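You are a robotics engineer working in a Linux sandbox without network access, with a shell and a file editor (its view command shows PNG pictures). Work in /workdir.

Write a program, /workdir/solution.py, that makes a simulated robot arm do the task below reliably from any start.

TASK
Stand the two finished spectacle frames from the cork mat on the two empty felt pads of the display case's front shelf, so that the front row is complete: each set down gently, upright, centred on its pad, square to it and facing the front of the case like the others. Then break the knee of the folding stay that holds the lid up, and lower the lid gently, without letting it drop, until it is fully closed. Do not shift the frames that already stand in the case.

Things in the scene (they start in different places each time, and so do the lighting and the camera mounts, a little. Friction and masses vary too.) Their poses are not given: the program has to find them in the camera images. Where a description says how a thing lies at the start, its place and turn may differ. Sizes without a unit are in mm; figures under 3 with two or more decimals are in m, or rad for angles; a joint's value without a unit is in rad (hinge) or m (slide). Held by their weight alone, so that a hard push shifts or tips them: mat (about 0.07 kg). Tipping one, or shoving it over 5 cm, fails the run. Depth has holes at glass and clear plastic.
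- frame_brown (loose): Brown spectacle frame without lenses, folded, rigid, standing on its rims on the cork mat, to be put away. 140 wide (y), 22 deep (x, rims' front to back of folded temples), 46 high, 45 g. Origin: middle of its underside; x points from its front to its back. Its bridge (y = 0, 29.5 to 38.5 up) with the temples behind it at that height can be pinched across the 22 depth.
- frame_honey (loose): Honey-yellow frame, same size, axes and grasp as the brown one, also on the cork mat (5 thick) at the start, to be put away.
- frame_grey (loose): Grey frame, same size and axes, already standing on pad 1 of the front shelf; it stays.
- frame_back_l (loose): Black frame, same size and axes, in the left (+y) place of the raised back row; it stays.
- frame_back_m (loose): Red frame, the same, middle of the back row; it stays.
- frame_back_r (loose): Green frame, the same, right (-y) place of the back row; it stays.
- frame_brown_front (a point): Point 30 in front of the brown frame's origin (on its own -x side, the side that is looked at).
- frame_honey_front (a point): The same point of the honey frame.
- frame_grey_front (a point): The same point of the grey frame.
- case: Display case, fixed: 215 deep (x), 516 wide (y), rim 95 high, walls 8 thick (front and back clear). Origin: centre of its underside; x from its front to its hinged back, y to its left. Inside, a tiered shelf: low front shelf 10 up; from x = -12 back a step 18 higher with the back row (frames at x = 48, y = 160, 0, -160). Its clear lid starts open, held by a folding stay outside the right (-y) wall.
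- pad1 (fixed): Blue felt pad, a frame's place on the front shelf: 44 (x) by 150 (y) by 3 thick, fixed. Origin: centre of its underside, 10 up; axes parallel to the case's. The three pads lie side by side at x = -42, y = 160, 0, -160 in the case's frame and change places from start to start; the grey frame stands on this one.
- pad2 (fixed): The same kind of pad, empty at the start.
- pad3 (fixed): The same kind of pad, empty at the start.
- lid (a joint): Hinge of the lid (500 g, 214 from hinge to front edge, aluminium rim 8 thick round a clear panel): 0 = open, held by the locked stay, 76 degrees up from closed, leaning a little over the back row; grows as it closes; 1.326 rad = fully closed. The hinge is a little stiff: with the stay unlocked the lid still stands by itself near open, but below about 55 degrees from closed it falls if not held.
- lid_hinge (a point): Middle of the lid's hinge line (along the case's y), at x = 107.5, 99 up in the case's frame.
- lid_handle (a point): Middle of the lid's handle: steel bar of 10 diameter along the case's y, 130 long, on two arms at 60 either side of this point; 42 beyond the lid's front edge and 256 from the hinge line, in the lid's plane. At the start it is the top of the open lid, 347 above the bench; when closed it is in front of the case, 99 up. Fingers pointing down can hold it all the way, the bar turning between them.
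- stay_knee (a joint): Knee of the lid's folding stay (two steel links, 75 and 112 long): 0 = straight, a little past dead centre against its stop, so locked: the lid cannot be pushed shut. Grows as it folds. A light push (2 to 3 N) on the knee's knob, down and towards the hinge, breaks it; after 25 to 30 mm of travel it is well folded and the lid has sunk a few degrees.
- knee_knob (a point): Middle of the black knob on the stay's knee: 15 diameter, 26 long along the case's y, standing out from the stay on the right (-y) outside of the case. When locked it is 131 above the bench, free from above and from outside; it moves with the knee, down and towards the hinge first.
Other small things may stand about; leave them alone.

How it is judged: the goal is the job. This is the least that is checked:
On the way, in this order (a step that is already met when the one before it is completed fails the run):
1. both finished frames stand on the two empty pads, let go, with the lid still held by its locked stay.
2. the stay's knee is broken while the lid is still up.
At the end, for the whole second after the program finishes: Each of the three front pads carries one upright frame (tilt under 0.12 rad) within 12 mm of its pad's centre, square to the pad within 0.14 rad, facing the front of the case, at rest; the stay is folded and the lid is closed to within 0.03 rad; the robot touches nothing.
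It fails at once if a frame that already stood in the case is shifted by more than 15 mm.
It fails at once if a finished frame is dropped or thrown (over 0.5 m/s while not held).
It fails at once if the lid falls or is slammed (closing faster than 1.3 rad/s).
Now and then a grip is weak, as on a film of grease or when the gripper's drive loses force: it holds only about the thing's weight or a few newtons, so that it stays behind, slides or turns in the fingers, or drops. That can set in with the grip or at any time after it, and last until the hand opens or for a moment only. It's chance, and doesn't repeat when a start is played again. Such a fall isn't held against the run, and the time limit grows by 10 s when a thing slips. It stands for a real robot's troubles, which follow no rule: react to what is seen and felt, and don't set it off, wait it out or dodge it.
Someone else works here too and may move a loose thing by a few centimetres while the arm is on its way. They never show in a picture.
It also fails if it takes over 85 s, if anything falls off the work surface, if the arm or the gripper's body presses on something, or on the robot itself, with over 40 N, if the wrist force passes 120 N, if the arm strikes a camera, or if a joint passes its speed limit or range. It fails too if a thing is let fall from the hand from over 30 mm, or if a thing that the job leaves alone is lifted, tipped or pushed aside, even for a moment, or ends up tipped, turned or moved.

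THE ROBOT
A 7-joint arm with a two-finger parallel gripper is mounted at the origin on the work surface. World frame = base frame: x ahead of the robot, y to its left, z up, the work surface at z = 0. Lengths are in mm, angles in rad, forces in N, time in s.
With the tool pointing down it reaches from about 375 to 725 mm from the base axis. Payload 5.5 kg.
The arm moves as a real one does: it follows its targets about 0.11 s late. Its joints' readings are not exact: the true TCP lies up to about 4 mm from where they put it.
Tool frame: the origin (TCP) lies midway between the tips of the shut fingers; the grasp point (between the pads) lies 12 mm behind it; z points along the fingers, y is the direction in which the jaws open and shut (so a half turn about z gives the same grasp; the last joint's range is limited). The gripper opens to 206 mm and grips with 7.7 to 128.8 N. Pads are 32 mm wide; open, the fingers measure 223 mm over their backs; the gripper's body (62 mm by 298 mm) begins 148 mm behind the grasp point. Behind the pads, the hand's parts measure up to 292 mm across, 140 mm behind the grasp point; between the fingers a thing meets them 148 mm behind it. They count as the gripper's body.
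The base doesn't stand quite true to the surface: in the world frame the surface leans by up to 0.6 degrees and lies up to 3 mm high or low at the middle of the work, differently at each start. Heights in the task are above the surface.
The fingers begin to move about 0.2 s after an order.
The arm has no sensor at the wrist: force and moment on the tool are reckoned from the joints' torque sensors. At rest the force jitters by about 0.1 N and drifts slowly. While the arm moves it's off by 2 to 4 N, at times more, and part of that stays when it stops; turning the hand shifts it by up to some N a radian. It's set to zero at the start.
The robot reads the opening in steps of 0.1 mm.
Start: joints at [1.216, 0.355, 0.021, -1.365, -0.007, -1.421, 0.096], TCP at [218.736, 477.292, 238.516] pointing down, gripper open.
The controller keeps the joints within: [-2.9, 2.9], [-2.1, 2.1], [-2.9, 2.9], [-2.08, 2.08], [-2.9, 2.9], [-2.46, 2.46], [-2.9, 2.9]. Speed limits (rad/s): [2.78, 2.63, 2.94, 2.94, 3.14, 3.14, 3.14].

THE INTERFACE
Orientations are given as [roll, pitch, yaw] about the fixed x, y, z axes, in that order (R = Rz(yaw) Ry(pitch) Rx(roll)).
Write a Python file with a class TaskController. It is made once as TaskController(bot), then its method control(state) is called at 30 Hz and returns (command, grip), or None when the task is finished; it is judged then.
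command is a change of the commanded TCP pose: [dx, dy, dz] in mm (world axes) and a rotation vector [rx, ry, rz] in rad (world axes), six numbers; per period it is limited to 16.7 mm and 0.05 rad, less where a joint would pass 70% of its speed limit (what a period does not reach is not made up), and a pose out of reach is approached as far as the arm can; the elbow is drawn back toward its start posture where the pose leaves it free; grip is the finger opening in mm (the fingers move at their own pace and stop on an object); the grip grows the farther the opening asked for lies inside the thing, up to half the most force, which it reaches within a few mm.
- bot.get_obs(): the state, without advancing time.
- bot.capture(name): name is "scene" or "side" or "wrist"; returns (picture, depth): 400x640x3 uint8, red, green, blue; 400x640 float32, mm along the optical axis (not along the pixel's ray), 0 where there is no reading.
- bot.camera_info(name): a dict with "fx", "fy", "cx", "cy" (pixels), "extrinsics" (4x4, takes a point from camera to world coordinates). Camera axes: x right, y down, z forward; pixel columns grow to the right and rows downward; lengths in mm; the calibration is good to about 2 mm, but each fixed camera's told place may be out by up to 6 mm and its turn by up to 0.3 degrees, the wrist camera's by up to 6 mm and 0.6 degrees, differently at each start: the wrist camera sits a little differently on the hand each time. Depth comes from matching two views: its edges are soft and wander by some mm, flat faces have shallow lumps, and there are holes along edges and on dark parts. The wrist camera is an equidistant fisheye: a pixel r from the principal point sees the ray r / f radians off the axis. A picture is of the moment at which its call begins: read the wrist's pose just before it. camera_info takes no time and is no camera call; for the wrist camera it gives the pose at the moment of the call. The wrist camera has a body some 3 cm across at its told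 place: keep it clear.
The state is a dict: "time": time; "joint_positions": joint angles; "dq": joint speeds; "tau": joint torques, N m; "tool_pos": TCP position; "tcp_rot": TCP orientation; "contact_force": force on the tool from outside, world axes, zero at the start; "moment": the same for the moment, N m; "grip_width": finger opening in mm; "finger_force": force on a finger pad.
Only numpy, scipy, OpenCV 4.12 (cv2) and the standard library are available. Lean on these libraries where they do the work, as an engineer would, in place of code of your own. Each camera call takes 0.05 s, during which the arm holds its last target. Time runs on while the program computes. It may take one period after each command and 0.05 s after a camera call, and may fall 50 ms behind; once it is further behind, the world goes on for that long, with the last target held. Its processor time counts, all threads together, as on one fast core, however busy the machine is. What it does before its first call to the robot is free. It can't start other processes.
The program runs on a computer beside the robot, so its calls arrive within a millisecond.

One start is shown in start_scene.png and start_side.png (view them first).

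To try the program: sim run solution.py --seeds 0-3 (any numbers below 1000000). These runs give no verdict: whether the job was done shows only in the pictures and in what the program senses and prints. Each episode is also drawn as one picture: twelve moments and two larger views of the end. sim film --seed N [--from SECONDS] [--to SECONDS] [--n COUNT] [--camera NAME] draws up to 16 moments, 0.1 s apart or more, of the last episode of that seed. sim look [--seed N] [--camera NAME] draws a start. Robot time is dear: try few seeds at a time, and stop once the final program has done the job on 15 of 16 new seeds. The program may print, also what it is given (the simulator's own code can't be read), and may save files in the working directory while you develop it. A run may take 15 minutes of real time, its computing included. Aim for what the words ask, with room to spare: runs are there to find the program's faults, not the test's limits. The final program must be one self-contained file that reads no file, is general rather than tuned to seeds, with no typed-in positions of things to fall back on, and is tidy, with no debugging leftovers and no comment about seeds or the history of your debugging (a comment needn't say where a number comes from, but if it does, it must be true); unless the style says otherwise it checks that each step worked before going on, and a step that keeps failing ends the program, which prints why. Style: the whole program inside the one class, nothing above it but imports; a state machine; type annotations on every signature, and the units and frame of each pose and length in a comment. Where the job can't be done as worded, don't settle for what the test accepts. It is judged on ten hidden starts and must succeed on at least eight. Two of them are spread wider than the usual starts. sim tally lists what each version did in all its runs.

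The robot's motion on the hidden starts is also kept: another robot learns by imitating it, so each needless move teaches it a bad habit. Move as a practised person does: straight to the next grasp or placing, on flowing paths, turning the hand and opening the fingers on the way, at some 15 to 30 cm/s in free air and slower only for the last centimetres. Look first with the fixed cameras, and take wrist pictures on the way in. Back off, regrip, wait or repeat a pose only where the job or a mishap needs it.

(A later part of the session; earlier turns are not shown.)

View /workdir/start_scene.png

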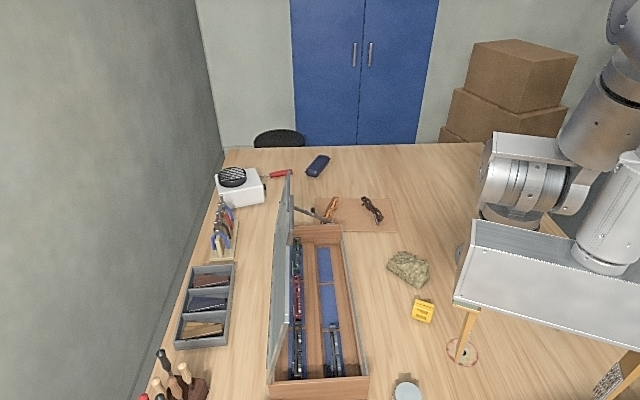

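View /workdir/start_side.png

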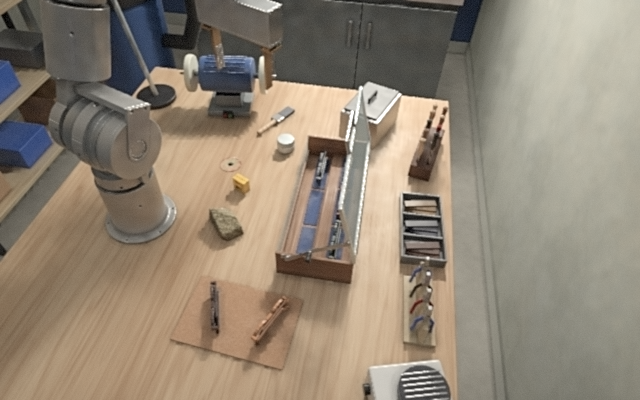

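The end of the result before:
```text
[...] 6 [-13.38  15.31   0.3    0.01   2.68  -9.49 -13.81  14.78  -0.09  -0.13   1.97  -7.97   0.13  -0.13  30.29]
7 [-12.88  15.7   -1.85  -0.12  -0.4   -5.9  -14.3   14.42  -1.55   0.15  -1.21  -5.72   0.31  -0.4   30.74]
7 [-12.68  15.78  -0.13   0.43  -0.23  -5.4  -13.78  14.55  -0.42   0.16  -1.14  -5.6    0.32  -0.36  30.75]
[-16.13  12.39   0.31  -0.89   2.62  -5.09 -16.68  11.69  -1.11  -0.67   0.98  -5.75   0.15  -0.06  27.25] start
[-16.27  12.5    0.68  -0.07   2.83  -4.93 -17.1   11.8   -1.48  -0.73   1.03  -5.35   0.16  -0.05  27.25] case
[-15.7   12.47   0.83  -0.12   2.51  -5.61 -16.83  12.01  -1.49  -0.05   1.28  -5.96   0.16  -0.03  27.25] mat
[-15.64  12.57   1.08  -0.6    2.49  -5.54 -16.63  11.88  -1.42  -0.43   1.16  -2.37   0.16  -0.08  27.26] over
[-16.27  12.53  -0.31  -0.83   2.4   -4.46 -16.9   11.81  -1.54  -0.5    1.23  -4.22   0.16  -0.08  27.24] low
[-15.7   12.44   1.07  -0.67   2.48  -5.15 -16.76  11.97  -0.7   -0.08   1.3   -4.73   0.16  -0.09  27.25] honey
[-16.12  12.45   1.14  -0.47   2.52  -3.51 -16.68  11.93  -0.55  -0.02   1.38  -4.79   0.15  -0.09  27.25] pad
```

```bash
cd /workdir; cat > solution.py <<'E'
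import itertools
from typing import Any, Callable, Generator, Optional

import cv2
import numpy as np
from scipy import ndimage
from scipy.optimize import least_squares
from scipy.spatial.transform import Rotation


class TaskController:
    """Stands two spectacle frames in a display case, unlocks the lid's stay and shuts the lid.

    The gripper's body is too long to fit under the open lid with the jaws across a frame's
    depth, so a frame is carried by its two ends, the hand leaning a little away from the lid.

    Units: mm, rad, N, s. A pose is [x, y, z, roll, pitch, yaw], R = Rz Ry Rx. Frames:
      bench  the world frame, levelled so that the work surface is z = 0; every pose and point
             is in it unless a comment says otherwise.
      hand   origin at the TCP, x towards the wrist camera, y along the jaws, z from the finger
             tips to the wrist: a hand pointing down has no roll and no pitch.
      case, frame  as in the task's description.

    Each state is a generator that yields once per control period and returns the next state.
    """

    Steps = Generator[None, None, Any]

    PERIOD = 1 / 30                                  # s
    RAMP = 0.4                                       # s, to speed up or slow down
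    LAG = 4                                          # periods by which the arm trails its target
    FAST, NEAR, SLOW, CREEP = 270.0, 130.0, 70.0, 16.0   # mm/s
    TURN_RATE = 0.9                                  # rad/s
    ATTEMPTS = 4                                     # setbacks of one kind that end the program

    # Arm, mm: shoulder height, wrist to TCP, and the usable span from shoulder to wrist.
    SHOULDER, WRIST, SPAN = 333.0, 469.0, (432.0, 800.0)
    TWIST = 2.5                                      # rad, usable range of the last joint

    # Spectacle frame, mm, frame's own axes.
    LENGTH, DEPTH, HEIGHT = 140.0, 22.0, 46.0
    ENDS = np.array([-3.0, 0.0, 34.0])               # midway between the two end pieces
    BRIDGE = np.array([0.0, 0.0, 34.0])

    # Case, mm, case frame; lid angles in rad up from closed.
    PAD_X, PAD_YS, PAD_TOP = -42.0, (160.0, 0.0, -160.0), 13.0
    HINGE = np.array([107.5, 0.0, 99.0])
    LID_OPEN, HANDLE_RADIUS = 1.326, 256.0
    STAY_FOOT = np.array([-77.0, -264.0, 87.0])      # lower pivot of the stay
    KNOB = np.array([-16.0, -281.0, 131.0])          # with the stay locked
    KNOB_RADIUS = 7.5

    def __init__(self, bot: Any) -> None:
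        cv2.setNumThreads(1)
        self.shape = self._frame_distance_field()
        self.case_points = self._case_outline()
        self.bot = bot
        self.obs = bot.get_obs()
        self.rays: dict[str, np.ndarray] = {}        # per camera: pixel rays at unit depth
        self.bench = np.eye(4)                       # world -> bench
        self.wrist_fix = np.eye(4)                   # true wrist camera -> told wrist camera
        self.case = np.zeros(6)                      # pose
        self.clutter = np.zeros((0, 3))              # points of the things that stand about
        self.loose: list[np.ndarray] = []            # poses of the frames still to be put away
        self.empty: list[float] = []                 # y of the empty pads, mm, case frame
        self.job: dict[str, Any] = {}                # the transfer in hand, see _plan_transfer
        self.handle = np.zeros(3)                    # middle of the lid's handle
        self.setbacks: dict[str, int] = {}
        self.goal = self._hand()                     # hand pose at which all strokes end
        self.sent = self.goal.copy()                 # hand pose last commanded
        self.strokes: list[list[Any]] = []           # [change of pose, cruise time s, age s]
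        self.grip = float(self.obs["grip_width"])    # commanded opening, mm
        self.states: dict[str, Callable[[], TaskController.Steps]] = {
            "survey": self._survey, "choose": self._choose, "reach": self._reach,
            "grasp": self._grasp, "carry": self._carry, "set_down": self._set_down,
            "withdraw": self._withdraw, "search": self._search, "break_knee": self._break_knee,
            "take_handle": self._take_handle, "lower_lid": self._lower_lid, "leave": self._leave,
        }
        self.state = "survey"
        self.steps = self._survey()

    def control(self, state: dict[str, Any]) -> Optional[tuple[np.ndarray, float]]:
        self.obs = state
        while self.state in self.states:
            try:
                next(self.steps)
                return self._command(), self.grip
            except StopIteration as end:
                self.state = end.value
                if self.state in self.states:
                    self.steps = self.states[self.state]()
        return None

    def _fail(self, reason: str) -> str:
        print(f"Stopped in state '{self.state}': {reason}")
        return "failed"

    def _retry(self, reason: str, state: str) -> str:
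        """Goes on to `state` after a setback, unless that setback keeps coming back."""
        self.setbacks[reason] = self.setbacks.get(reason, 0) + 1
        if self.setbacks[reason] >= self.ATTEMPTS:
            return self._fail(f"{reason}, {self.ATTEMPTS} times")
        print(f"Trying again: {reason}")
        return state

    # ---------------------------------------------------------------- states

    def _survey(self) -> Steps:
        """Finds the bench, the case, its empty pads and the loose frames before moving."""
        self._calibrate_wrist()
        views, planes = [], []
        for name in ("side", "scene"):
            points, blue, eye = self._look(name)
            planes.append(self._bench_plane(points))
            level = self._levelling(planes[-1])
            views.append((self._apply(level, points), blue, self._apply(level, eye)))
        self.bench = self._levelling(np.mean(planes, axis=0))
        self.goal = self._hand()
        self.sent = self.goal.copy()
        points = np.vstack([view[0] for view in views])
        rough = self._find_case(points)
        fits = [fit for fit in (self._fit_case(view, rough) for view in views) if fit is not None]
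        if not fits:
            yield
            self.bench = np.eye(4)
            return self._retry("the case was not found", "survey")
        self.case = np.mean(fits, axis=0)
        taken = max(self.PAD_YS, key=lambda y: len(self._on_pad(points, y)))
        self.empty = [y for y in self.PAD_YS if y != taken]
        self._note_loose_things([view[0] for view in views])
        return "choose"

    def _choose(self) -> Steps:
        """Picks the next transfer: straight to a pad if possible, else to a better place."""
        if not self.empty:
            return "break_knee"
        if not self.loose:
            return "search"
        self.loose.sort(key=lambda pose: float(np.hypot(*pose[:2])))
        for plan in (self._plan_to_pad, self._plan_to_bench):
            for _ in self.loose:
                job = plan(self.loose[0], self.loose[1:])
                if job:
                    self.job = job
                    self.loose.pop(0)
                    return "reach"
                self.loose.append(self.loose.pop(0))
        yield
        return self._retry("no frame can be gripped where it is", "search")

    def _reach(self) -> Steps:
        """Brings the open fingers round the frame, looking at it again on the way in."""
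        job = self.job
        self.grip = job["width"] + 30.0
        obstacles = self._obstacles(self.loose + [job["frame"]])
        yield from self._travel(self._above(self._pick_pose(), 95.0), obstacles, self.FAST)
        for height in (48.0, 48.0, 48.0, 48.0):
            before = self._pick_pose()
            frame = self._sight_frame(self._look("wrist")[0], job["frame"])
            if frame is None:
                return self._retry("the frame is not where it was seen", "search")
            turned = self._turn_between(frame, job["frame"])
            job["frame"] = frame
            shift = np.linalg.norm((self._pick_pose() - before)[:2])
            if turned > 0.5 or (shift > 15.0 and not self._still_fits()):
                self.loose.append(frame)
                return self._retry("the frame needs another grip", "choose")
            close = self.goal[2] < before[2] + 60.0
            if close and shift < 6.0 and turned < 0.08:
                break
            yield from self._glide(self._above(self._pick_pose(), height), self.NEAR)
        return "grasp"

    def _grasp(self) -> Steps:
        job = self.job
        bumped = yield from self._glide(self._pick_pose(), self.SLOW, self._force_guard(15.0))
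        if not bumped:
            yield from self._wait(self.RAMP - 0.1)
            self.grip = job["width"] - 6.0
            yield from self._await_fingers()
            if self._holding():
                return "carry"
        self.grip = job["width"] + 30.0
        yield from self._wait(0.4)
        yield from self._glide(self._above(self.goal, 80.0), self.NEAR)
        self.loose.append(job["frame"])
        return self._retry("the fingers did not close on the frame", "choose")

    def _carry(self) -> Steps:
        """Lifts the frame and takes it to above its place, minding that it stays in the hand."""
        job = self.job
        lost = self._lost
        rise = 115.0 if job["pad"] is not None else 35.0
        over = self._above(self._place_pose(), rise)
        lift = self._above(self.goal, 55.0)
        if (yield from self._glide(lift, self.NEAR, lost)) or \
                (yield from self._travel(over, self._obstacles(self.loose), self.FAST, lost, True)):
            return self._retry("the frame slipped out of the fingers", "search")
        yield from self._wait(0.25)
        view = self._look("wrist")
        held = self._sight_held(view[0])
        if held is None:
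            return self._retry("the frame slipped out of the fingers", "search")
        job["held"] = held
        if job["pad"] is not None:
            case = self._fit_case(view, self.case)
            if case is None:
                return self._fail("the pads are not seen from above the case")
            self.case = case
            job["place"] = self._pad_pose(job["pad"])
        self._stroke(self._above(self._place_pose(), rise), self.NEAR)
        return "set_down"

    def _set_down(self) -> Steps:
        """Lowers the frame until it is felt to stand."""
        place = self._place_pose()
        if (yield from self._glide(self._above(place, 40.0), self.NEAR, self._lost)) or \
                (yield from self._glide(self._above(place, 7.0), self.SLOW, self._lost)):
            return self._retry("the frame slipped out of the fingers", "search")
        yield from self._glide(self._above(place, 4.0), self.CREEP)
        yield from self._glide(place - [0, 0, 8, 0, 0, 0], self.CREEP, self._touch_guard(2.5))
        yield from self._wait(0.1)
        return "withdraw"

    def _withdraw(self) -> Steps:
        """Lets go, rises, and checks on the way up how the frame stands."""
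        job = self.job
        self.grip = job["width"] + (8.5 if job["pad"] is not None else 24.0)
        yield from self._await_fingers()
        start = self.goal.copy()
        yield from self._glide(self._above(start, 25.0), self.SLOW)
        yield from self._glide(self._above(start, 105.0 if job["pad"] is not None else 80.0), 180.0)
        frame = self._sight_frame(self._look("wrist")[0], job["place"])
        if frame is None:
            return self._retry("the frame is not where it was put", "search")
        if job["pad"] is None:
            self.loose.append(frame)
            return "choose"
        if not self._stands_on_pad(frame, job["pad"]):
            self.loose.append(frame)
            return self._retry("the frame does not stand true on its pad", "choose")
        self.empty.remove(job["pad"])
        return "choose"

    def _search(self) -> Steps:
        yield
        return self._fail("lost")

    def _break_knee(self) -> Steps:
        """Pushes the knob round the stay's lower pivot with the shut finger tips."""
        self.grip = 0.0
        knob = self.KNOB
        lean = self._best_lean(lambda lean: self._knee_pose(knob, lean, 28.0), 0.3)
        obstacles = self._obstacles([])
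        yield from self._travel(self._above(self._knee_pose(knob, lean, 0.0), 45.0), obstacles,
                                self.FAST)
        yield from self._wait(0.2)
        knob = self._sight_knob(self._look("wrist")[0], knob)
        if knob is None:
            return self._retry("the stay's knob is not seen", "break_knee")
        yield from self._glide(self._above(self._knee_pose(knob, lean, 0.0), 10.0), self.NEAR)
        guard = self._force_guard(25.0)
        for travel in (0.0, 10.0, 20.0, 29.0):
            if (yield from self._glide(self._knee_pose(knob, lean, travel), 40.0, guard)):
                break
        yield from self._wait(self.RAMP)
        yield from self._glide(self._above(self.goal, 60.0), 180.0)
        return "take_handle"

    def _take_handle(self) -> Steps:
        """Checks from the lid's angle that the knee has given, and grips the handle."""
        self.grip = 60.0
        angle = self.LID_OPEN - 0.1
        self.handle = self._handle_at(angle)
        over = self._above(self._handle_pose(self.handle, angle), 70.0)
        yield from self._travel(over, self._obstacles([], angle), self.FAST)
        yield from self._wait(0.2)
        handle = self._sight_handle(self._look("wrist")[0])
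        if handle is None:
            return self._retry("the lid's handle is not seen", "take_handle")
        self.handle, angle = handle, self._lid_angle(handle)
        if angle > self.LID_OPEN - 0.03:
            return self._retry("the stay is still locked", "break_knee")
        pose = self._handle_pose(handle, angle)
        yield from self._glide(self._above(pose, 35.0), self.NEAR)
        bumped = yield from self._glide(pose, self.SLOW, self._force_guard(15.0))
        if not bumped:
            self.grip = 8.5
            yield from self._wait(self.RAMP)
            yield from self._await_fingers()
            if self.obs["finger_force"] > 2.0 and self.obs["grip_width"] > 8.6:
                return "lower_lid"
        self.grip = 60.0
        yield from self._wait(0.5)
        yield from self._glide(self._above(self.goal, 70.0), self.NEAR)
        return self._retry("the fingers did not close on the handle", "take_handle")

    def _lower_lid(self) -> Steps:
        """Leads the handle round the hinge, yielding along the lid, until the lid is felt to rest."""
        hinge = self._apply(self._matrix(self.case), self.HINGE)
        angle = self._lid_angle(self.handle)
        radius = float(np.linalg.norm(self.handle - hinge))
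        offset = self.goal - self._handle_pose(self._handle_at(angle, radius), angle)
        rest, rate, touched = self._force(), 0.0, None
        while angle > -0.05:
            wanted = min(0.62, 0.075 + 2.6 * max(angle - 0.045, 0.0))      # rad/s
            rate = min(wanted, rate + 1.4 * self.PERIOD)
            angle -= rate * self.PERIOD
            pull = (self._force() - rest) @ (self._handle_at(angle, 1.0) - hinge)
            radius += 0.04 * float(np.clip(pull - np.clip(pull, -4.0, 4.0), -15.0, 15.0))
            self.goal = self._handle_pose(self._handle_at(angle, radius), angle) + offset
            yield
            if angle < 0.05:
                touched = touched or self._touch_guard(4.0)
                if touched():
                    self._halt()
                    break
        return "leave"

    def _leave(self) -> Steps:
        """Lets go of the handle, rises clear and checks that the lid is shut."""
        self.grip = 36.0
        yield from self._await_fingers()
        yield from self._glide(self._above(self.goal, 70.0), self.NEAR)
        yield from self._wait(self.RAMP + 0.1)
        handle = self._sight_handle(self._look("wrist")[0])
        if handle is None or self._lid_angle(handle) > 0.03:
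            return self._retry("the lid is not shut", "take_handle")
        print("Done: the front row is complete and the lid is shut.")
        return "done"

    # ---------------------------------------------------------------- motion

    def _command(self) -> np.ndarray:
        """One period's change of the TCP pose, world axes. Overlapping strokes add up."""
        pose = self.goal.copy()
        for stroke in self.strokes:
            stroke[2] += self.PERIOD
            change, cruise, age = stroke
            pose -= change * (1.0 - (self._ramp(age) - self._ramp(age - cruise)) / cruise)
        self.strokes = [s for s in self.strokes if s[2] < s[1] + self.RAMP]
        turn = Rotation.from_euler("xyz", pose[3:]) * Rotation.from_euler("xyz", self.sent[3:]).inv()
        change = np.array([pose[:3] - self.sent[:3], turn.as_rotvec()])
        self.sent = pose
        return (change @ self.bench[:3, :3]).ravel()

    def _ramp(self, age: float) -> float:
        """Way covered after `age` s by a speed that rises smoothly from 0 to 1."""
        u = min(max(age / self.RAMP, 0.0), 1.0)
        return self.RAMP * (u ** 3 - u ** 4 / 2) + max(age - self.RAMP, 0.0)

    def _stroke(self, target: np.ndarray, speed: float) -> float:
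        """Starts a straight move to a hand pose; returns the time until it starts to slow, s."""
        change = target - self.goal
        cruise = max(np.linalg.norm(change[:3]) / speed,
                     np.linalg.norm(change[3:]) / self.TURN_RATE, self.PERIOD)
        self.strokes.append([change, cruise, 0.0])
        self.goal = target.copy()
        return cruise

    def _glide(self, target: np.ndarray, speed: float,
               stop: Optional[Callable[[], bool]] = None) -> Steps:
        """Moves until the next move can blend in. Returns True if `stop` cut it short."""
        for _ in range(round(self._stroke(target, speed) / self.PERIOD)):
            yield
            if stop is not None and stop():
                self._halt()
                return True
        return False

    def _travel(self, target: np.ndarray, obstacles: np.ndarray, speed: float,
                stop: Optional[Callable[[], bool]] = None, laden: bool = False) -> Steps:
        for pose in self._route(self.goal, target, obstacles, laden):
            if (yield from self._glide(pose, speed, stop)):
                return True
        return False

    def _halt(self) -> None:
        """Drops all strokes and holds the hand at the height where it is."""
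        self.strokes = []
        self.goal = self.sent.copy()
        self.goal[2] += np.clip(self._hand()[2] - self.sent[2], -4.0, 4.0)

    def _wait(self, seconds: float) -> Steps:
        for _ in range(round(seconds / self.PERIOD)):
            yield

    def _await_fingers(self) -> Steps:
        """Waits until the fingers have obeyed the last order and stopped."""
        yield from self._wait(0.27)
        for _ in range(45):
            width = self.obs["grip_width"]
            yield
            if abs(self.obs["grip_width"] - width) < 0.25:
                return

    # ---------------------------------------------------------------- touch

    def _hand(self) -> np.ndarray:
        """The measured hand pose."""
        tool = self._matrix(np.r_[self.obs["tool_pos"], self.obs["tcp_rot"]])
        return self._pose(self.bench @ tool @ np.diag([1.0, -1.0, -1.0, 1.0]))

    def _force(self) -> np.ndarray:
        """Force on the hand, N, bench axes."""
        return self.bench[:3, :3] @ self.obs["contact_force"]

    def _force_guard(self, limit: float) -> Callable[[], bool]:
        """A test that the force has changed by over `limit` N from now."""
        start = self._force()
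        return lambda: bool(np.linalg.norm(self._force() - start) > limit)

    def _touch_guard(self, limit: float) -> Callable[[], bool]:
        """A test, run every period, that the upward force has quickly risen by `limit` N."""
        past = [self._force()[2]]

        def touched() -> bool:
            past.append(self._force()[2])
            return bool(past[-1] - min(past[-12:]) > limit)
        return touched

    def _holding(self) -> bool:
        return bool(abs(self.obs["grip_width"] - self.job["width"]) < 3.5)

    def _lost(self) -> bool:
        return not self._holding()

    # ---------------------------------------------------------------- planning

    def _above(self, pose: np.ndarray, height: float) -> np.ndarray:
        """The hand pose `height` mm up from `pose`, drawn back the way that the hand leans."""
        axis = self._matrix(pose)[:3, 2]
        lean = axis[:2] / max(axis[2], 4.0 * float(np.hypot(*axis[:2])))
        return pose + np.r_[lean * height, height, 0.0, 0.0, 0.0]

    def _hand_for(self, frame: np.ndarray, held: np.ndarray) -> np.ndarray:
        """Hand pose at which a frame that has the pose `held` in the hand has the pose `frame`."""
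        pose = self._pose(self._matrix(frame) @ np.linalg.inv(self._matrix(held)))
        azimuth = np.arctan2(pose[1], pose[0])
        pose[5] = azimuth + self._wrap(pose[5] - azimuth)
        return pose

    def _pick_pose(self) -> np.ndarray:
        return self._hand_for(self.job["frame"], self.job["held"])

    def _place_pose(self) -> np.ndarray:
        return self._hand_for(self.job["place"], self.job["held"])

    def _pad_pose(self, pad: float) -> np.ndarray:
        """Pose of a frame on the pad at y = `pad`; outer ones leave 1 mm more to the wall."""
        spot = [self.PAD_X, pad - np.sign(pad), self.PAD_TOP, 0.0, 0.0, 0.0]
        return self._pose(self._matrix(self.case) @ self._matrix(spot))

    def _held(self, point: np.ndarray, heading: float, lean: float, depth: float) -> np.ndarray:
        """Pose in the hand of a frame gripped at `point` (frame's axes), `depth` mm up the pads."""
        hand = self._matrix(np.r_[point, 0.0, -lean, heading]) @ self._matrix([0, 0, -depth, 0, 0, 0])
        return self._pose(np.linalg.inv(hand))

    def _plan_to_pad(self, frame: np.ndarray, others: list[np.ndarray]) -> Optional[dict[str, Any]]:
        """A job: frame and place (poses), held (pose in the hand), width (mm), pad (y or None)."""
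        obstacles = self._obstacles(others)
        lid = obstacles[obstacles[:, 2] > 110.0]
        for pad in self.empty:
            place, best = self._pad_pose(pad), (0.0, None)
            for lean in (0.16, 0.2, 0.12, 0.25, 0.08, 0.3, 0.05, 0.36):
                held = self._held(self.ENDS, 0.0, lean, 19.0)
                margin = min(self._room(self._hand_for(frame, held), self.LENGTH + 30, obstacles),
                             self._room(self._hand_for(place, held), self.LENGTH, lid))
                best = max(best, (min(margin, 25.0), held), key=lambda entry: entry[0])
                if margin >= 25.0:
                    break
            if best[0] > 12.0:
                return {"frame": frame, "place": place, "held": best[1], "width": self.LENGTH,
                        "pad": pad}
        return None

    def _plan_to_bench(self, frame: np.ndarray, others: list[np.ndarray]) -> Optional[dict[str, Any]]:
        return None

    def _still_fits(self) -> bool:
        return self._room(self._pick_pose(), self.grip, self._obstacles(self.loose)) > 8.0

    def _room(self, pose: np.ndarray, opening: float, obstacles: np.ndarray) -> float:
        """Least margin, mm, to the obstacles or the arm's limits on the way down to a hand pose."""
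        reach = self._reach_margin(pose) + 12.0
        if reach < 12.0:
            return reach - 100.0
        poses = [self._above(pose, height) for height in (0.0, 30.0, 60.0, 90.0)]
        return min(reach, self._clearance(poses, opening, obstacles))

    def _reach_margin(self, pose: np.ndarray) -> float:
        """How far, mm, the wrist is inside the arm's span at a hand pose; negative if outside."""
        wrist = pose[:3] + self.WRIST * self._matrix(pose)[:3, 2]
        if abs(pose[5] - np.arctan2(wrist[1], wrist[0])) > self.TWIST:
            return -100.0
        span = float(np.linalg.norm(wrist - [0.0, 0.0, self.SHOULDER]))
        return min(span - self.SPAN[0], self.SPAN[1] - span)

    def _clearance(self, poses: list[np.ndarray], opening: float, obstacles: np.ndarray,
                   laden: bool = False) -> float:
        """Least distance, mm and at most 40, from the hand at these poses to obstacle points."""
        boxes = [([0, opening / 2 + 5.5, 76], [16, 5.5, 76]),      # centre, half size; hand frame
                 ([0, opening / 2 + 21, 156], [27, 22, 5]),        # finger's carriage
                 ([0, 0, 222], [31, 149, 63]),                     # body
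                 ([70, 0, 256], [16, 16, 16]),                     # camera
                 ([0, 0, 340], [40, 40, 60]), ([0, 0, 470], [100, 100, 70])]   # wrist
        if laden:
            boxes.append(([0, 0, 8], [18, max(opening / 2, 16), 26]))
        centres, halves = np.array(boxes, np.float32).transpose(1, 0, 2)[:, :, None]
        least = 40.0
        for pose in poses:
            local = self._into(pose, obstacles)
            local[:, 1] = np.abs(local[:, 1])
            local = local[(local[:, 2] > -60) & (np.abs(local[:, 0]) < 130) & (local[:, 1] < 190)]
            if len(local):
                gap = np.maximum(np.abs(local - centres) - halves, 0.0)
                least = min(least, float(np.sqrt(np.einsum("bnk,bnk->bn", gap, gap).min())))
        return least

    def _route(self, start: np.ndarray, end: np.ndarray, obstacles: np.ndarray,
               laden: bool) -> list[np.ndarray]:
        """The shortest clear way between two hand poses: straight, or by one point in between."""
        opening = max(self.grip, self.obs["grip_width"])
        case = self._matrix(self.case)
        forward, top = -case[:3, 0], max(start[2], end[2])
        ways = [[end]]
        for share, out, up in itertools.product((0.15, 0.4, 0.65, 0.9), (0, 50, 110), (0, 45, 100)):
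            via = start + share * (end - start)
            via[:3] += out * forward
            via[2] = top + up
            ways.append([via, end])
        ways.sort(key=lambda way: np.linalg.norm(np.diff([start] + way, axis=0)[:, :3], axis=1).sum())
        need = min(22.0, self._clearance([start, end], opening, obstacles, laden) - 3.0)
        best = (-np.inf, ways[0])
        for way in ways:
            margin = np.inf
            for a, b in zip([start] + way, way):
                count = 2 + int(np.linalg.norm((b - a) * [1, 1, 1, 150, 150, 150]) / 25.0)
                for pose in np.linspace(a, b, count)[1:]:
                    if margin > best[0]:
                        margin = min(margin, self._clearance([pose], opening, obstacles, laden),
                                     self._reach_margin(pose) + need + 5.0)
            if margin >= need:
                return way
            best = max(best, (margin, way), key=lambda entry: entry[0])
        return best[1]

    def _obstacles(self, frames: list[np.ndarray], lid: float = LID_OPEN) -> np.ndarray:
        """Points of the case with its lid at an angle, of the clutter and of the given frames."""
        body, flap = self.case_points
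        flap = self._apply(self._matrix(np.r_[self.HINGE, 0.0, lid, 0.0]), flap)
        parts = [self._apply(self._matrix(self.case), np.vstack([body, flap])), self.clutter]
        block = self._grid((-11, 11), np.linspace(-70, 70, 11), (20, 44))
        frames = frames + [self._pad_pose(y) for y in self.PAD_YS if y not in self.empty]
        return np.vstack(parts + [self._apply(self._matrix(pose), block) for pose in frames])

    def _case_outline(self) -> tuple[np.ndarray, np.ndarray]:
        """Points on the case (case frame) and on its shut lid (from the hinge, case axes), mm."""
        xs, ys = np.linspace(-107.5, 107.5, 19), np.linspace(-258, 258, 36)
        body = [self._grid(xs, (-258, 258), (35, 65, 95)), self._grid((-107.5, -99.5), ys, (95,)),
                self._grid((-107.5,), ys, (35, 65)), self._grid((37,), ys, (77,)),
                np.linspace(self.STAY_FOOT + [0, -4, 4], [self.KNOB[0], -268, self.KNOB[2] + 4], 7),
                np.linspace([self.KNOB[0], -268, self.KNOB[2] + 4], [85, -268, 188], 11),
                self.KNOB + self._grid((-7, 7), (-13, 0), (-7, 7))]
        flap = [self._grid(np.linspace(-214, 0, 19), (-258, 258), (-4, 4)),
                self._grid((-214, -170, -120), ys, (-4,)),
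                self._grid((-261, -235), np.linspace(-65, 65, 10), (-5, 5))]
        return np.vstack(body), np.vstack(flap)

    def _best_lean(self, pose_for: Callable[[float], np.ndarray], liked: float) -> float:
        """The lean nearest to `liked`, rad, that leaves the arm 25 mm of reach to spare."""
        leans = sorted(np.arange(-0.4, 0.6, 0.02), key=lambda lean: abs(lean - liked))
        return float(max(leans, key=lambda lean: min(self._reach_margin(pose_for(lean)), 25.0)))

    def _knee_pose(self, knob: np.ndarray, lean: float, travel: float) -> np.ndarray:
        """Hand pose with the tips on the knob (case frame) after `travel` mm along its arc."""
        link = (knob - self.STAY_FOOT) * [1, 0, 1]
        swung = Rotation.from_euler("y", travel / np.linalg.norm(link)).apply(link)
        tips = knob - link + swung + self.KNOB_RADIUS * np.array([-np.sin(lean), 0, np.cos(lean)])
        return self._pose(self._matrix(self.case) @ self._matrix(np.r_[tips, 0.0, -lean, 0.0]))

    def _handle_at(self, angle: float, radius: float = HANDLE_RADIUS) -> np.ndarray:
        spoke = radius * np.array([-np.cos(angle), 0.0, np.sin(angle)])
        return self._apply(self._matrix(self.case), self.HINGE + spoke)

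    def _lid_angle(self, handle: np.ndarray) -> float:
        spoke = self._into(self.case, handle) - self.HINGE
        return float(np.arctan2(spoke[2], -spoke[0]))

    def _handle_pose(self, handle: np.ndarray, angle: float) -> np.ndarray:
        """Hand pose with the jaws across the handle; its lean suits the arm's reach."""
        def pose_for(point: np.ndarray, lean: float) -> np.ndarray:
            pose = np.r_[point, lean, 0.0, self.case[5] - np.pi / 2]
            pose[:3] -= 21.0 * self._matrix(pose)[:3, 2]
            return pose
        key = tuple(self.case)
        if getattr(self, "_lean_key", None) != key:
            self._lean_key = key
            self._leans = [self._best_lean(lambda lean: pose_for(self._handle_at(a), lean), liked)
                           for a, liked in ((0.0, 0.0), (self.LID_OPEN, 0.2))]
        return pose_for(handle, float(np.interp(angle, (0.0, self.LID_OPEN), self._leans)))

    # ---------------------------------------------------------------- vision

    def _look(self, name: str) -> tuple[np.ndarray, np.ndarray, np.ndarray]:
        """Takes a picture. Returns its points, their blueness (-1 to 1) and the camera's place."""
        self.obs = self.bot.get_obs()
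        info = self.bot.camera_info(name)
        picture, depth = self.bot.capture(name)
        camera = self.bench @ info["extrinsics"] @ (self.wrist_fix if name == "wrist" else np.eye(4))
        if name not in self.rays:
            rows, columns = np.indices(depth.shape, np.float32).reshape(2, -1)
            x, y = (columns - info["cx"]) / info["fx"], (rows - info["cy"]) / info["fy"]
            off_axis = np.hypot(x, y) + 1e-6
            scale = np.tan(off_axis) / off_axis if name == "wrist" else 1.0
            self.rays[name] = np.column_stack([x * scale, y * scale, np.ones_like(x)]).astype(np.float32)
        # Depth is smeared across edges: drop the pixels whose neighbours lie far apart.
        kernel = np.ones((3, 3), np.uint8)
        step = cv2.dilate(depth, kernel) - cv2.erode(np.where(depth > 0, depth, 1e4), kernel)
        keep = np.flatnonzero((depth > 0) & (depth < 1900) & (step < 9.0 * depth / info["fx"]))
        points = self._apply(camera, self.rays[name].take(keep, 0) * depth.take(keep)[:, None])
        red, blue = (picture[..., channel].take(keep).astype(np.float32) for channel in (0, 2))
        return points, (blue - red) / (blue + red + 1.0), camera[:3, 3]

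    def _calibrate_wrist(self) -> None:
        """Corrects the wrist camera's mount from where it sees the hand's own faces."""
        told = self.bot.camera_info("wrist")["extrinsics"]
        seen = self._look("wrist")[0]
        hand, half = self._hand(), self.obs["grip_width"] / 2
        points = self._into(hand, seen)                                  # hand frame from here on
        points = points[(np.abs(points[:, 0]) < 45) & (points[:, 2] > -20)]
        x, y, z = points.T
        side = points[(np.abs(z - 190) < 15) & (np.abs(y) < 90)]         # the body's face, x = 31
        dy, _, x_face = np.linalg.lstsq(np.c_[side[:, 1:] - [0, 190], np.ones(len(side))],
                                        side[:, 0], rcond=None)[0]
        offsets = []
        for sign in (1.0, -1.0):
            finger = points[(np.abs(sign * y - half) < 10) & (np.abs(x - x_face + 31) < 9) & (z < 50)]
            y_pad = np.median(finger[finger[:, 2] > 10, 1])
            tip = np.percentile(finger[np.abs(finger[:, 1] - y_pad) < 1.5, 2], 2)
            offsets.append([x_face - 31.0, y_pad - sign * half, tip - 3.0])
        error = self._matrix(np.r_[np.mean(offsets, axis=0), 0.0, 0.0, -dy])
        mount = np.linalg.inv(self._matrix(hand)) @ self.bench @ told
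        self.wrist_fix = np.linalg.inv(error @ mount) @ mount

    @staticmethod
    def _bench_plane(points: np.ndarray) -> np.ndarray:
        """Slopes along x and y, and height at the origin (mm), of the work surface."""
        near = points[::9]
        near = near[(np.abs(near[:, 2]) < 30) & (np.hypot(near[:, 0] - 500, near[:, 1]) < 550)]
        terms, on = np.c_[near[:, :2], np.ones(len(near))], np.ones(len(near), bool)
        for tolerance in (10.0, 6.0, 4.0, 3.0, 3.0):
            plane = np.linalg.lstsq(terms[on], near[on, 2], rcond=None)[0]
            on = np.abs(terms @ plane - near[:, 2]) < tolerance
        return plane

    def _levelling(self, plane: np.ndarray) -> np.ndarray:
        return np.linalg.inv(self._matrix([0.0, 0.0, plane[2], plane[1], -plane[0], 0.0]))

    def _find_case(self, points: np.ndarray) -> np.ndarray:
        """Rough pose of the case: where its end walls and its open lid's edge match a plan view."""
        cell, corner = 8.0, np.array([100.0, -700.0])                    # mm
        layers = []
        for low, high, outline in ((55, 90, self._grid(np.linspace(-100, 100, 26), (-254, 254), (0,))),
                                   (280, 315, self._grid((56,), np.linspace(-250, 250, 40), (0,)))):
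            band = points[(points[:, 2] > low) & (points[:, 2] < high), :2] - corner
            counts = np.histogram2d(*band.T, bins=(125, 175), range=((0, 1000), (0, 1400)))[0]
            layers.append((cv2.GaussianBlur(np.float32(counts > 1), (0, 0), 1.0), outline))
        best = (-1.0, np.zeros(6))
        for yaw in np.arange(-0.6, 0.61, 0.03):
            score = 0.0
            for layer, outline in layers:
                cells = np.rint(Rotation.from_euler("z", yaw).apply(outline) / cell).astype(int) + 35
                kernel = np.zeros((71, 71), np.float32)
                kernel[cells[:, 0], cells[:, 1]] = 1.0
                score = score + cv2.filter2D(layer, -1, kernel, borderType=cv2.BORDER_CONSTANT)
            peak = np.array(np.unravel_index(score.argmax(), score.shape))
            if score.max() > best[0]:
                best = (score.max(), np.r_[corner + cell * (peak + 0.5), 0.0, 0.0, 0.0, yaw])
        return best[1]

    def _fit_case(self, view: tuple[np.ndarray, np.ndarray, np.ndarray],
                  guess: np.ndarray) -> Optional[np.ndarray]:
        """Pose of the case from its end walls and the outlines of the blue front pads."""
        local, blue, eye = self._into(guess, view[0]), view[1], self._into(guess, view[2])
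        x, y, z = local.T
        walls = y[(np.abs(np.abs(y) - 254) < 22) & (np.abs(x + 20) < 60) & (np.abs(z - 60) < 22)]
        shelf = np.flatnonzero((np.abs(x - self.PAD_X) < 45) & (np.abs(y) < 250) & (np.abs(z - 12) < 11))
        if len(walls) < 30 or np.count_nonzero(blue[shelf] > 0) < 150:
            return None
        middle = 254.0 * np.sign(walls)
        shift = np.median(walls - middle - 4.0 * np.sign(eye[1] - middle))
        shelf = shelf[::1 + len(shelf) // 5000]
        x, y, z = local[shelf].astype(float).T
        wood, felt = np.percentile(blue[shelf], (15, 90))
        is_felt = np.clip((blue[shelf] - (wood + felt) / 2) / (felt - wood) * 2 + 0.5, 0.0, 1.0)

        def misfit(change: np.ndarray, blur: float) -> np.ndarray:
            along, across = y - change[1] - change[2] * x, x - change[0] + change[2] * y
            along = np.abs(along - 160.0 * np.clip(np.round(along / 160.0), -1, 1))
            outside = np.maximum(np.abs(across - self.PAD_X) - 22.0, along - 75.0)
            return 0.5 - 0.5 * np.tanh(outside / blur) - is_felt

        change = np.array([0.0, shift, 0.0])
        for blur in (5.0, 1.5):
            fit = least_squares(misfit, change, args=(blur,), x_scale=(1, 1, 0.005), max_nfev=7)
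            change = fit.x
        if np.mean(np.abs(fit.fun)) > 0.2:
            return None
        nearest = np.argsort(np.abs(y - eye[1]) + 1e3 * (is_felt < 0.9))[:np.sum(is_felt > 0.9) // 2]
        height = np.median(z[nearest]) - self.PAD_TOP
        return self._pose(self._matrix(guess) @ self._matrix([*change[:2], height, 0, 0, change[2]]))

    def _on_pad(self, points: np.ndarray, pad: float) -> np.ndarray:
        """Those points that lie where a frame on that pad has its upper half."""
        local = self._into(self.case, points) - [self.PAD_X, pad, 48.0]
        return points[np.all(np.abs(local) < [25.0, 60.0, 16.0], axis=1)]

    def _stands_on_pad(self, frame: np.ndarray, pad: float) -> bool:
        off = self._into(self.case, frame[:3])[:2] - [self.PAD_X, pad]
        return bool(np.hypot(*off) < 9.0 and self._turn_between(frame, self.case) < 0.11)

    def _note_loose_things(self, clouds: list[np.ndarray]) -> None:
        """Sorts what stands outside the case into loose frames and clutter."""
        self.loose, rest = [], []
        for points in clouds:
            points = points[(points[:, 2] > 14) & (points[:, 2] < 220)]
            radius = np.hypot(points[:, 0], points[:, 1])
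            x, y, z = self._into(self.case, points).T
            on_case = (np.abs(x) < 125) & (y < 275) & (y > np.where(z > 70, -310, -275))
            points = points[(radius > 220) & (radius < 950) & ~on_case]
            rest.append(points)
            for pose in self._frame_like(points):
                if all(np.hypot(*(pose - known)[:2]) > 50.0 for known in self.loose):
                    self.loose.append(pose)
        self.loose = self.loose[:len(self.empty)]
        points = np.vstack(rest)
        for pose in self.loose:
            points = points[np.any(np.abs(self._into(pose, points)[:, :2]) > [38.0, 95.0], axis=1)]
        cells, counts = np.unique(np.rint(points / 12.0).astype(np.int64) @ [1 << 20, 1 << 10, 1]
                                  + (512 << 20) + (512 << 10), return_counts=True)
        cells = cells[counts > 2]
        self.clutter = 12.0 * np.c_[(cells >> 20) - 512, (cells >> 10 & 1023) - 512, cells & 1023]

    def _blobs(self, points: np.ndarray) -> list[np.ndarray]:
        """Splits points into groups that hang together in plan view."""
        if not len(points):
            return []
        cells = ((points[:, :2] - points[:, :2].min(axis=0)) / 4.0).astype(int)
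        plan = np.zeros(cells.max(axis=0) + 1, np.uint8)
        plan[cells[:, 0], cells[:, 1]] = 1
        labels = cv2.connectedComponents(cv2.dilate(plan, np.ones((3, 3), np.uint8)))[1]
        labels = labels[cells[:, 0], cells[:, 1]]
        return [points[labels == label] for label in np.flatnonzero(np.bincount(labels) > 40)]

    def _footprint(self, points: np.ndarray) -> tuple[np.ndarray, float, float]:
        """Plan-view pose (y along its length, x away from the case's front), length and width."""
        centre, (a, b), degrees = cv2.minAreaRect(np.float32(points[:, :2]))
        yaw = np.radians(degrees) + (np.pi / 2 if a > b else 0.0)
        yaw = self.case[5] + self._wrap(2 * (yaw - self.case[5])) / 2
        return np.array([*centre, 0.0, 0.0, 0.0, yaw]), max(a, b), min(a, b)

    def _frame_like(self, points: np.ndarray) -> list[np.ndarray]:
        """Rough poses of the things that have a standing frame's size, likeliest first."""
        found = []
        for blob in self._blobs(points):
            top = np.percentile(blob[:, 2], 97)
            pose, length, width = self._footprint(blob[blob[:, 2] > top - 18.0])
            misfit = max(abs(length - self.LENGTH) / 30, abs(width - self.DEPTH) / 18, abs(top - 47) / 11)
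            if misfit < 1.0:
                found.append((misfit, pose + [0, 0, 5, 0, 0, 0]))
        return [pose for _, pose in sorted(found, key=lambda entry: entry[0])]

    def _frame_distance_field(self) -> np.ndarray:
        """Signed distance to a frame's surface on a 1 mm grid that starts at (-30, -90, -20)."""
        x, y, z = np.ogrid[-30:31, -90:91, -20:67]
        side = np.abs(y)
        outer = (np.abs(side - 36) / 27.6) ** 2.3 + (np.abs(z - 23) / 22.8) ** 2.3 <= 1
        inner = (np.abs(side - 36) / 22.6) ** 2.3 + (np.abs(z - 23) / 17.8) ** 2.3 <= 1
        level = (z >= 30) & (z <= 38)
        solid = (np.abs(x + 7) <= 3) & (outer & ~inner | (side <= 10) & level)
        solid = solid | (np.abs(x + 3.5) <= 7) & (side >= 64) & (side <= 69) & level
        for x_temple, sign in ((2.5, -1), (8.5, 1)):
            drop = np.maximum(sign * y - 39, 0) * 1.15
            solid = solid | (np.abs(x - x_temple) <= 2) & (side <= 67) & (np.abs(z - 35 + drop) <= 3.5)
        return np.where(solid, 0.5 - ndimage.distance_transform_edt(solid),
                        ndimage.distance_transform_edt(~solid) - 0.5).astype(np.float32)

    def _fit_frame(self, points: np.ndarray, guess: np.ndarray,
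                   free: tuple[int, ...]) -> tuple[np.ndarray, float]:
        """Fits the frame's shape to points, varying the `free` pose terms about its end pieces.

        Returns the pose and the share of the points that lie on the shape."""
        local = (self._into(guess, points[::1 + len(points) // 500]) - self.ENDS).astype(float)

        def moved(values: np.ndarray) -> np.ndarray:
            change = np.zeros(6)
            change[list(free)] = values
            return self._matrix(change + np.r_[self.ENDS, 0, 0, 0]) @ self._matrix([*-self.ENDS, 0, 0, 0])

        def distance(values: np.ndarray) -> np.ndarray:
            change = moved(values)
            cells = (local + self.ENDS - change[:3, 3]) @ change[:3, :3] + [30, 90, 20]
            return ndimage.map_coordinates(self.shape, cells.T, float, order=1, mode="nearest")

        fit = least_squares(distance, np.zeros(len(free)), loss="soft_l1", f_scale=0.7, max_nfev=14,
                            x_scale=np.array([3, 3, 3, 0.05, 0.15, 0.05])[list(free)], ftol=1e-3)
        return self._pose(self._matrix(guess) @ moved(fit.x)), float(np.mean(np.abs(fit.fun) < 1.2))

    def _sight_frame(self, points: np.ndarray, expected: np.ndarray) -> Optional[np.ndarray]:
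        """Pose of the frame at or near an expected pose, from a wrist picture."""
        points = points[(np.abs(points[:, 0] - expected[0]) < 150) & (np.abs(points[:, 1] - expected[1]) < 150)]
        points = points[(points[:, 2] > expected[2] + 24) & (points[:, 2] < expected[2] + 56)]
        x, y, _ = self._into(self.case, points).T
        points = points[~((np.abs(np.abs(y) - 254) < 12) & (np.abs(x) < 115))]
        points = self._off_hand(points)
        best = (0.0, None)
        for blob in self._blobs(points):
            pose, length, width = self._footprint(blob)
            if abs(length - self.LENGTH) > 20 or width > 40 or np.hypot(*(pose - expected)[:2]) > 75:
                continue
            pose[2] = np.percentile(blob[:, 2], 98) - self.HEIGHT
            for facing in (0.0, np.pi):
                frame, share = self._fit_frame(blob, pose + [0, 0, 0, 0, 0, facing], (0, 1, 2, 5))
                best = max(best, (share, frame), key=lambda entry: entry[0])
        return best[1] if best[0] > 0.6 else None

    def _off_hand(self, points: np.ndarray) -> np.ndarray:
        """Those points that are not on the fingers."""
        x, y, z = self._into(self._hand(), points).T
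        finger = (np.abs(x) < 22) & (np.abs(np.abs(y) - self.obs["grip_width"] / 2 - 7) < 9) & (z > -6)
        return points[~finger]

    def _sight_held(self, points: np.ndarray) -> Optional[np.ndarray]:
        """Pose in the hand of the frame that it holds, from a wrist picture."""
        expected = self.job["held"]
        local = self._into(self._hand(), points)
        local = local[(np.abs(local[:, 2] - 10) < 45) & (np.abs(local[:, 0]) < 80)]
        local = local[np.abs(local[:, 1]) < self.job["width"] / 2 - 2.5]
        if len(local) < 200:
            return None
        held, share = self._fit_frame(local, expected, (0, 1, 2, 3, 4, 5))
        return held if share > 0.5 else None

    def _sight_knob(self, points: np.ndarray, expected: np.ndarray) -> Optional[np.ndarray]:
        """Middle of the stay's knob, case frame, from a wrist picture."""
        local = self._into(self.case, points)
        local = self._into(self.case, self._off_hand(points[np.all(np.abs(local - expected) < [30, 25, 30], axis=1)]))
        knob = local[local[:, 1] < expected[1] + 3.0]
        if len(knob) < 40:
            return None
        x, z = self._fit_rod(knob[:, [0, 2]], self.KNOB_RADIUS)
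        return np.array([x, np.percentile(knob[:, 1], 2) + 12.0, z])

    def _sight_handle(self, points: np.ndarray) -> Optional[np.ndarray]:
        """Middle of the lid's handle, from a wrist picture."""
        spoke = self._into(self.case, points) - self.HINGE
        near = (np.abs(np.hypot(spoke[:, 0], spoke[:, 2]) - self.HANDLE_RADIUS) < 16) & \
               (np.abs(spoke[:, 1]) < 50) & (spoke[:, 2] > -15) & (spoke[:, 0] < 0)
        bar = self._into(self.case, self._off_hand(points[near]))
        if len(bar) < 60:
            return None
        x, z = self._fit_rod(bar[:, [0, 2]], 5.0)
        return self._apply(self._matrix(self.case), np.array([x, 0.0, z]))

    @staticmethod
    def _fit_rod(section: np.ndarray, radius: float) -> np.ndarray:
        """Centre of a round rod from points of its cross-section [x, z] that were seen from above."""
        section = section.astype(float)
        guess = np.median(section, axis=0) - [0.0, 0.8 * radius]
        return least_squares(lambda centre: np.linalg.norm(section - centre, axis=1) - radius, guess,
                             loss="cauchy", max_nfev=15).x

    # ---------------------------------------------------------------- geometry

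    @staticmethod
    def _matrix(pose: Any) -> np.ndarray:
        matrix = np.eye(4)
        matrix[:3, :3] = Rotation.from_euler("xyz", pose[3:]).as_matrix()
        matrix[:3, 3] = pose[:3]
        return matrix

    @staticmethod
    def _pose(matrix: np.ndarray) -> np.ndarray:
        return np.r_[matrix[:3, 3], Rotation.from_matrix(matrix[:3, :3]).as_euler("xyz")]

    @staticmethod
    def _apply(matrix: np.ndarray, points: np.ndarray) -> np.ndarray:
        if points.ndim == 1 or not len(points):
            return points @ matrix[:3, :3].T + matrix[:3, 3]
        return cv2.transform(points[:, None], matrix[:3])[:, 0]

    def _into(self, pose: np.ndarray, points: np.ndarray) -> np.ndarray:
        """Points in the axes of the thing that has this pose."""
        return self._apply(np.linalg.inv(self._matrix(pose)), points)

    @staticmethod
    def _turn_between(a: np.ndarray, b: np.ndarray) -> float:
        return float((Rotation.from_euler("xyz", a[3:]).inv() * Rotation.from_euler("xyz", b[3:])).magnitude())

    @staticmethod
    def _wrap(angle: float) -> float:
        return (angle + np.pi) % (2 * np.pi) - np.pi

    @staticmethod
    def _grid(xs: Any, ys: Any, zs: Any) -> np.ndarray:
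        return np.array(list(itertools.product(xs, ys, zs)), float)
E
cat > off.py <<'E'
import pickle,numpy as np,time,cv2
from solution import TaskController as T
np.set_printoptions(linewidth=200,precision=2,suppress=True)
class Bot:
    def __init__(s,d):s.d=d
    def get_obs(s):return s.d['st']
    def camera_info(s,n):return s.d[n+'_info']
    def capture(s,n):return s.d[n][0]
def start(k):
    b=Bot(pickle.load(open(f'data/p{k}.pkl','rb')));c=T(b);return b,c
if __name__=='__main__':
  for k in range(8):
    b,c=start(k);f=c._fit_case
    def g(v,gs):
        r=f(v,gs);print('   fit',r);return r
    c._fit_case=g
    t=time.process_time();c.control(b.get_obs());print(k,c.state,round(time.process_time()-t,2),c.case,c.empty,len(c.clutter),c._pose(c.wrist_fix))
    print('  ',c.loose,c.job)
  b,c=start(0);c.control(b.get_obs())
  log,pics=pickle.load(open('data/ex.pkl','rb'));P=[]
  for tag,st,i,pic in pics[1:]:
    b.d.update(st=st,wrist_info=i,wrist=[pic]);t=time.process_time();v=c._look('wrist');t1=time.process_time();cs=c._fit_case(v,c.case);t2=time.process_time()
    print(tag,cs,round(t1-t,3),round(t2-t1,3))
    ff=c._fit_frame
    def g(*a):
        r=ff(*a);print('      ',r);return r
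    c._fit_frame=g
    for e in c.loose+[c.job['frame'],c._pad_pose(0)]:
        t=time.process_time();print('   ',c._sight_frame(v[0],e),round(time.process_time()-t,3))
    c._fit_frame=ff
    if cs is not None:
        c.case=cs;print('   knob',c._sight_knob(v[0],c.KNOB));P.append(c._into(cs,v[0]))
  A=np.zeros((1000,1900,3),np.uint8)
  for L,col in zip(P,[(255,0,0),(0,255,0),(0,0,255),(255,255,0),(255,255,255),(0,255,255)]):
    L=L[(abs(L[:,0])<120)&(L[:,1]<-259)&(L[:,1]>-305)&(L[:,2]<230)&(L[:,2]>60)]
    A[(980-(L[:,2]-60)*5).astype(int),(620+L[:,0]*5).astype(int)]=col;A[(980-(L[:,2]-60)*5).astype(int),(1700+(L[:,1]+258)*5).astype(int)]=col
  for z in range(60,240,20):A[980-(z-60)*5,::5]=130
  for x in range(-120,121,20):A[::5,620+x*5]=130
  for y in range(0,50,10):A[::5,1700-y*5]=130
  cv2.imwrite('a.png',A)
E
python3 off.py
```

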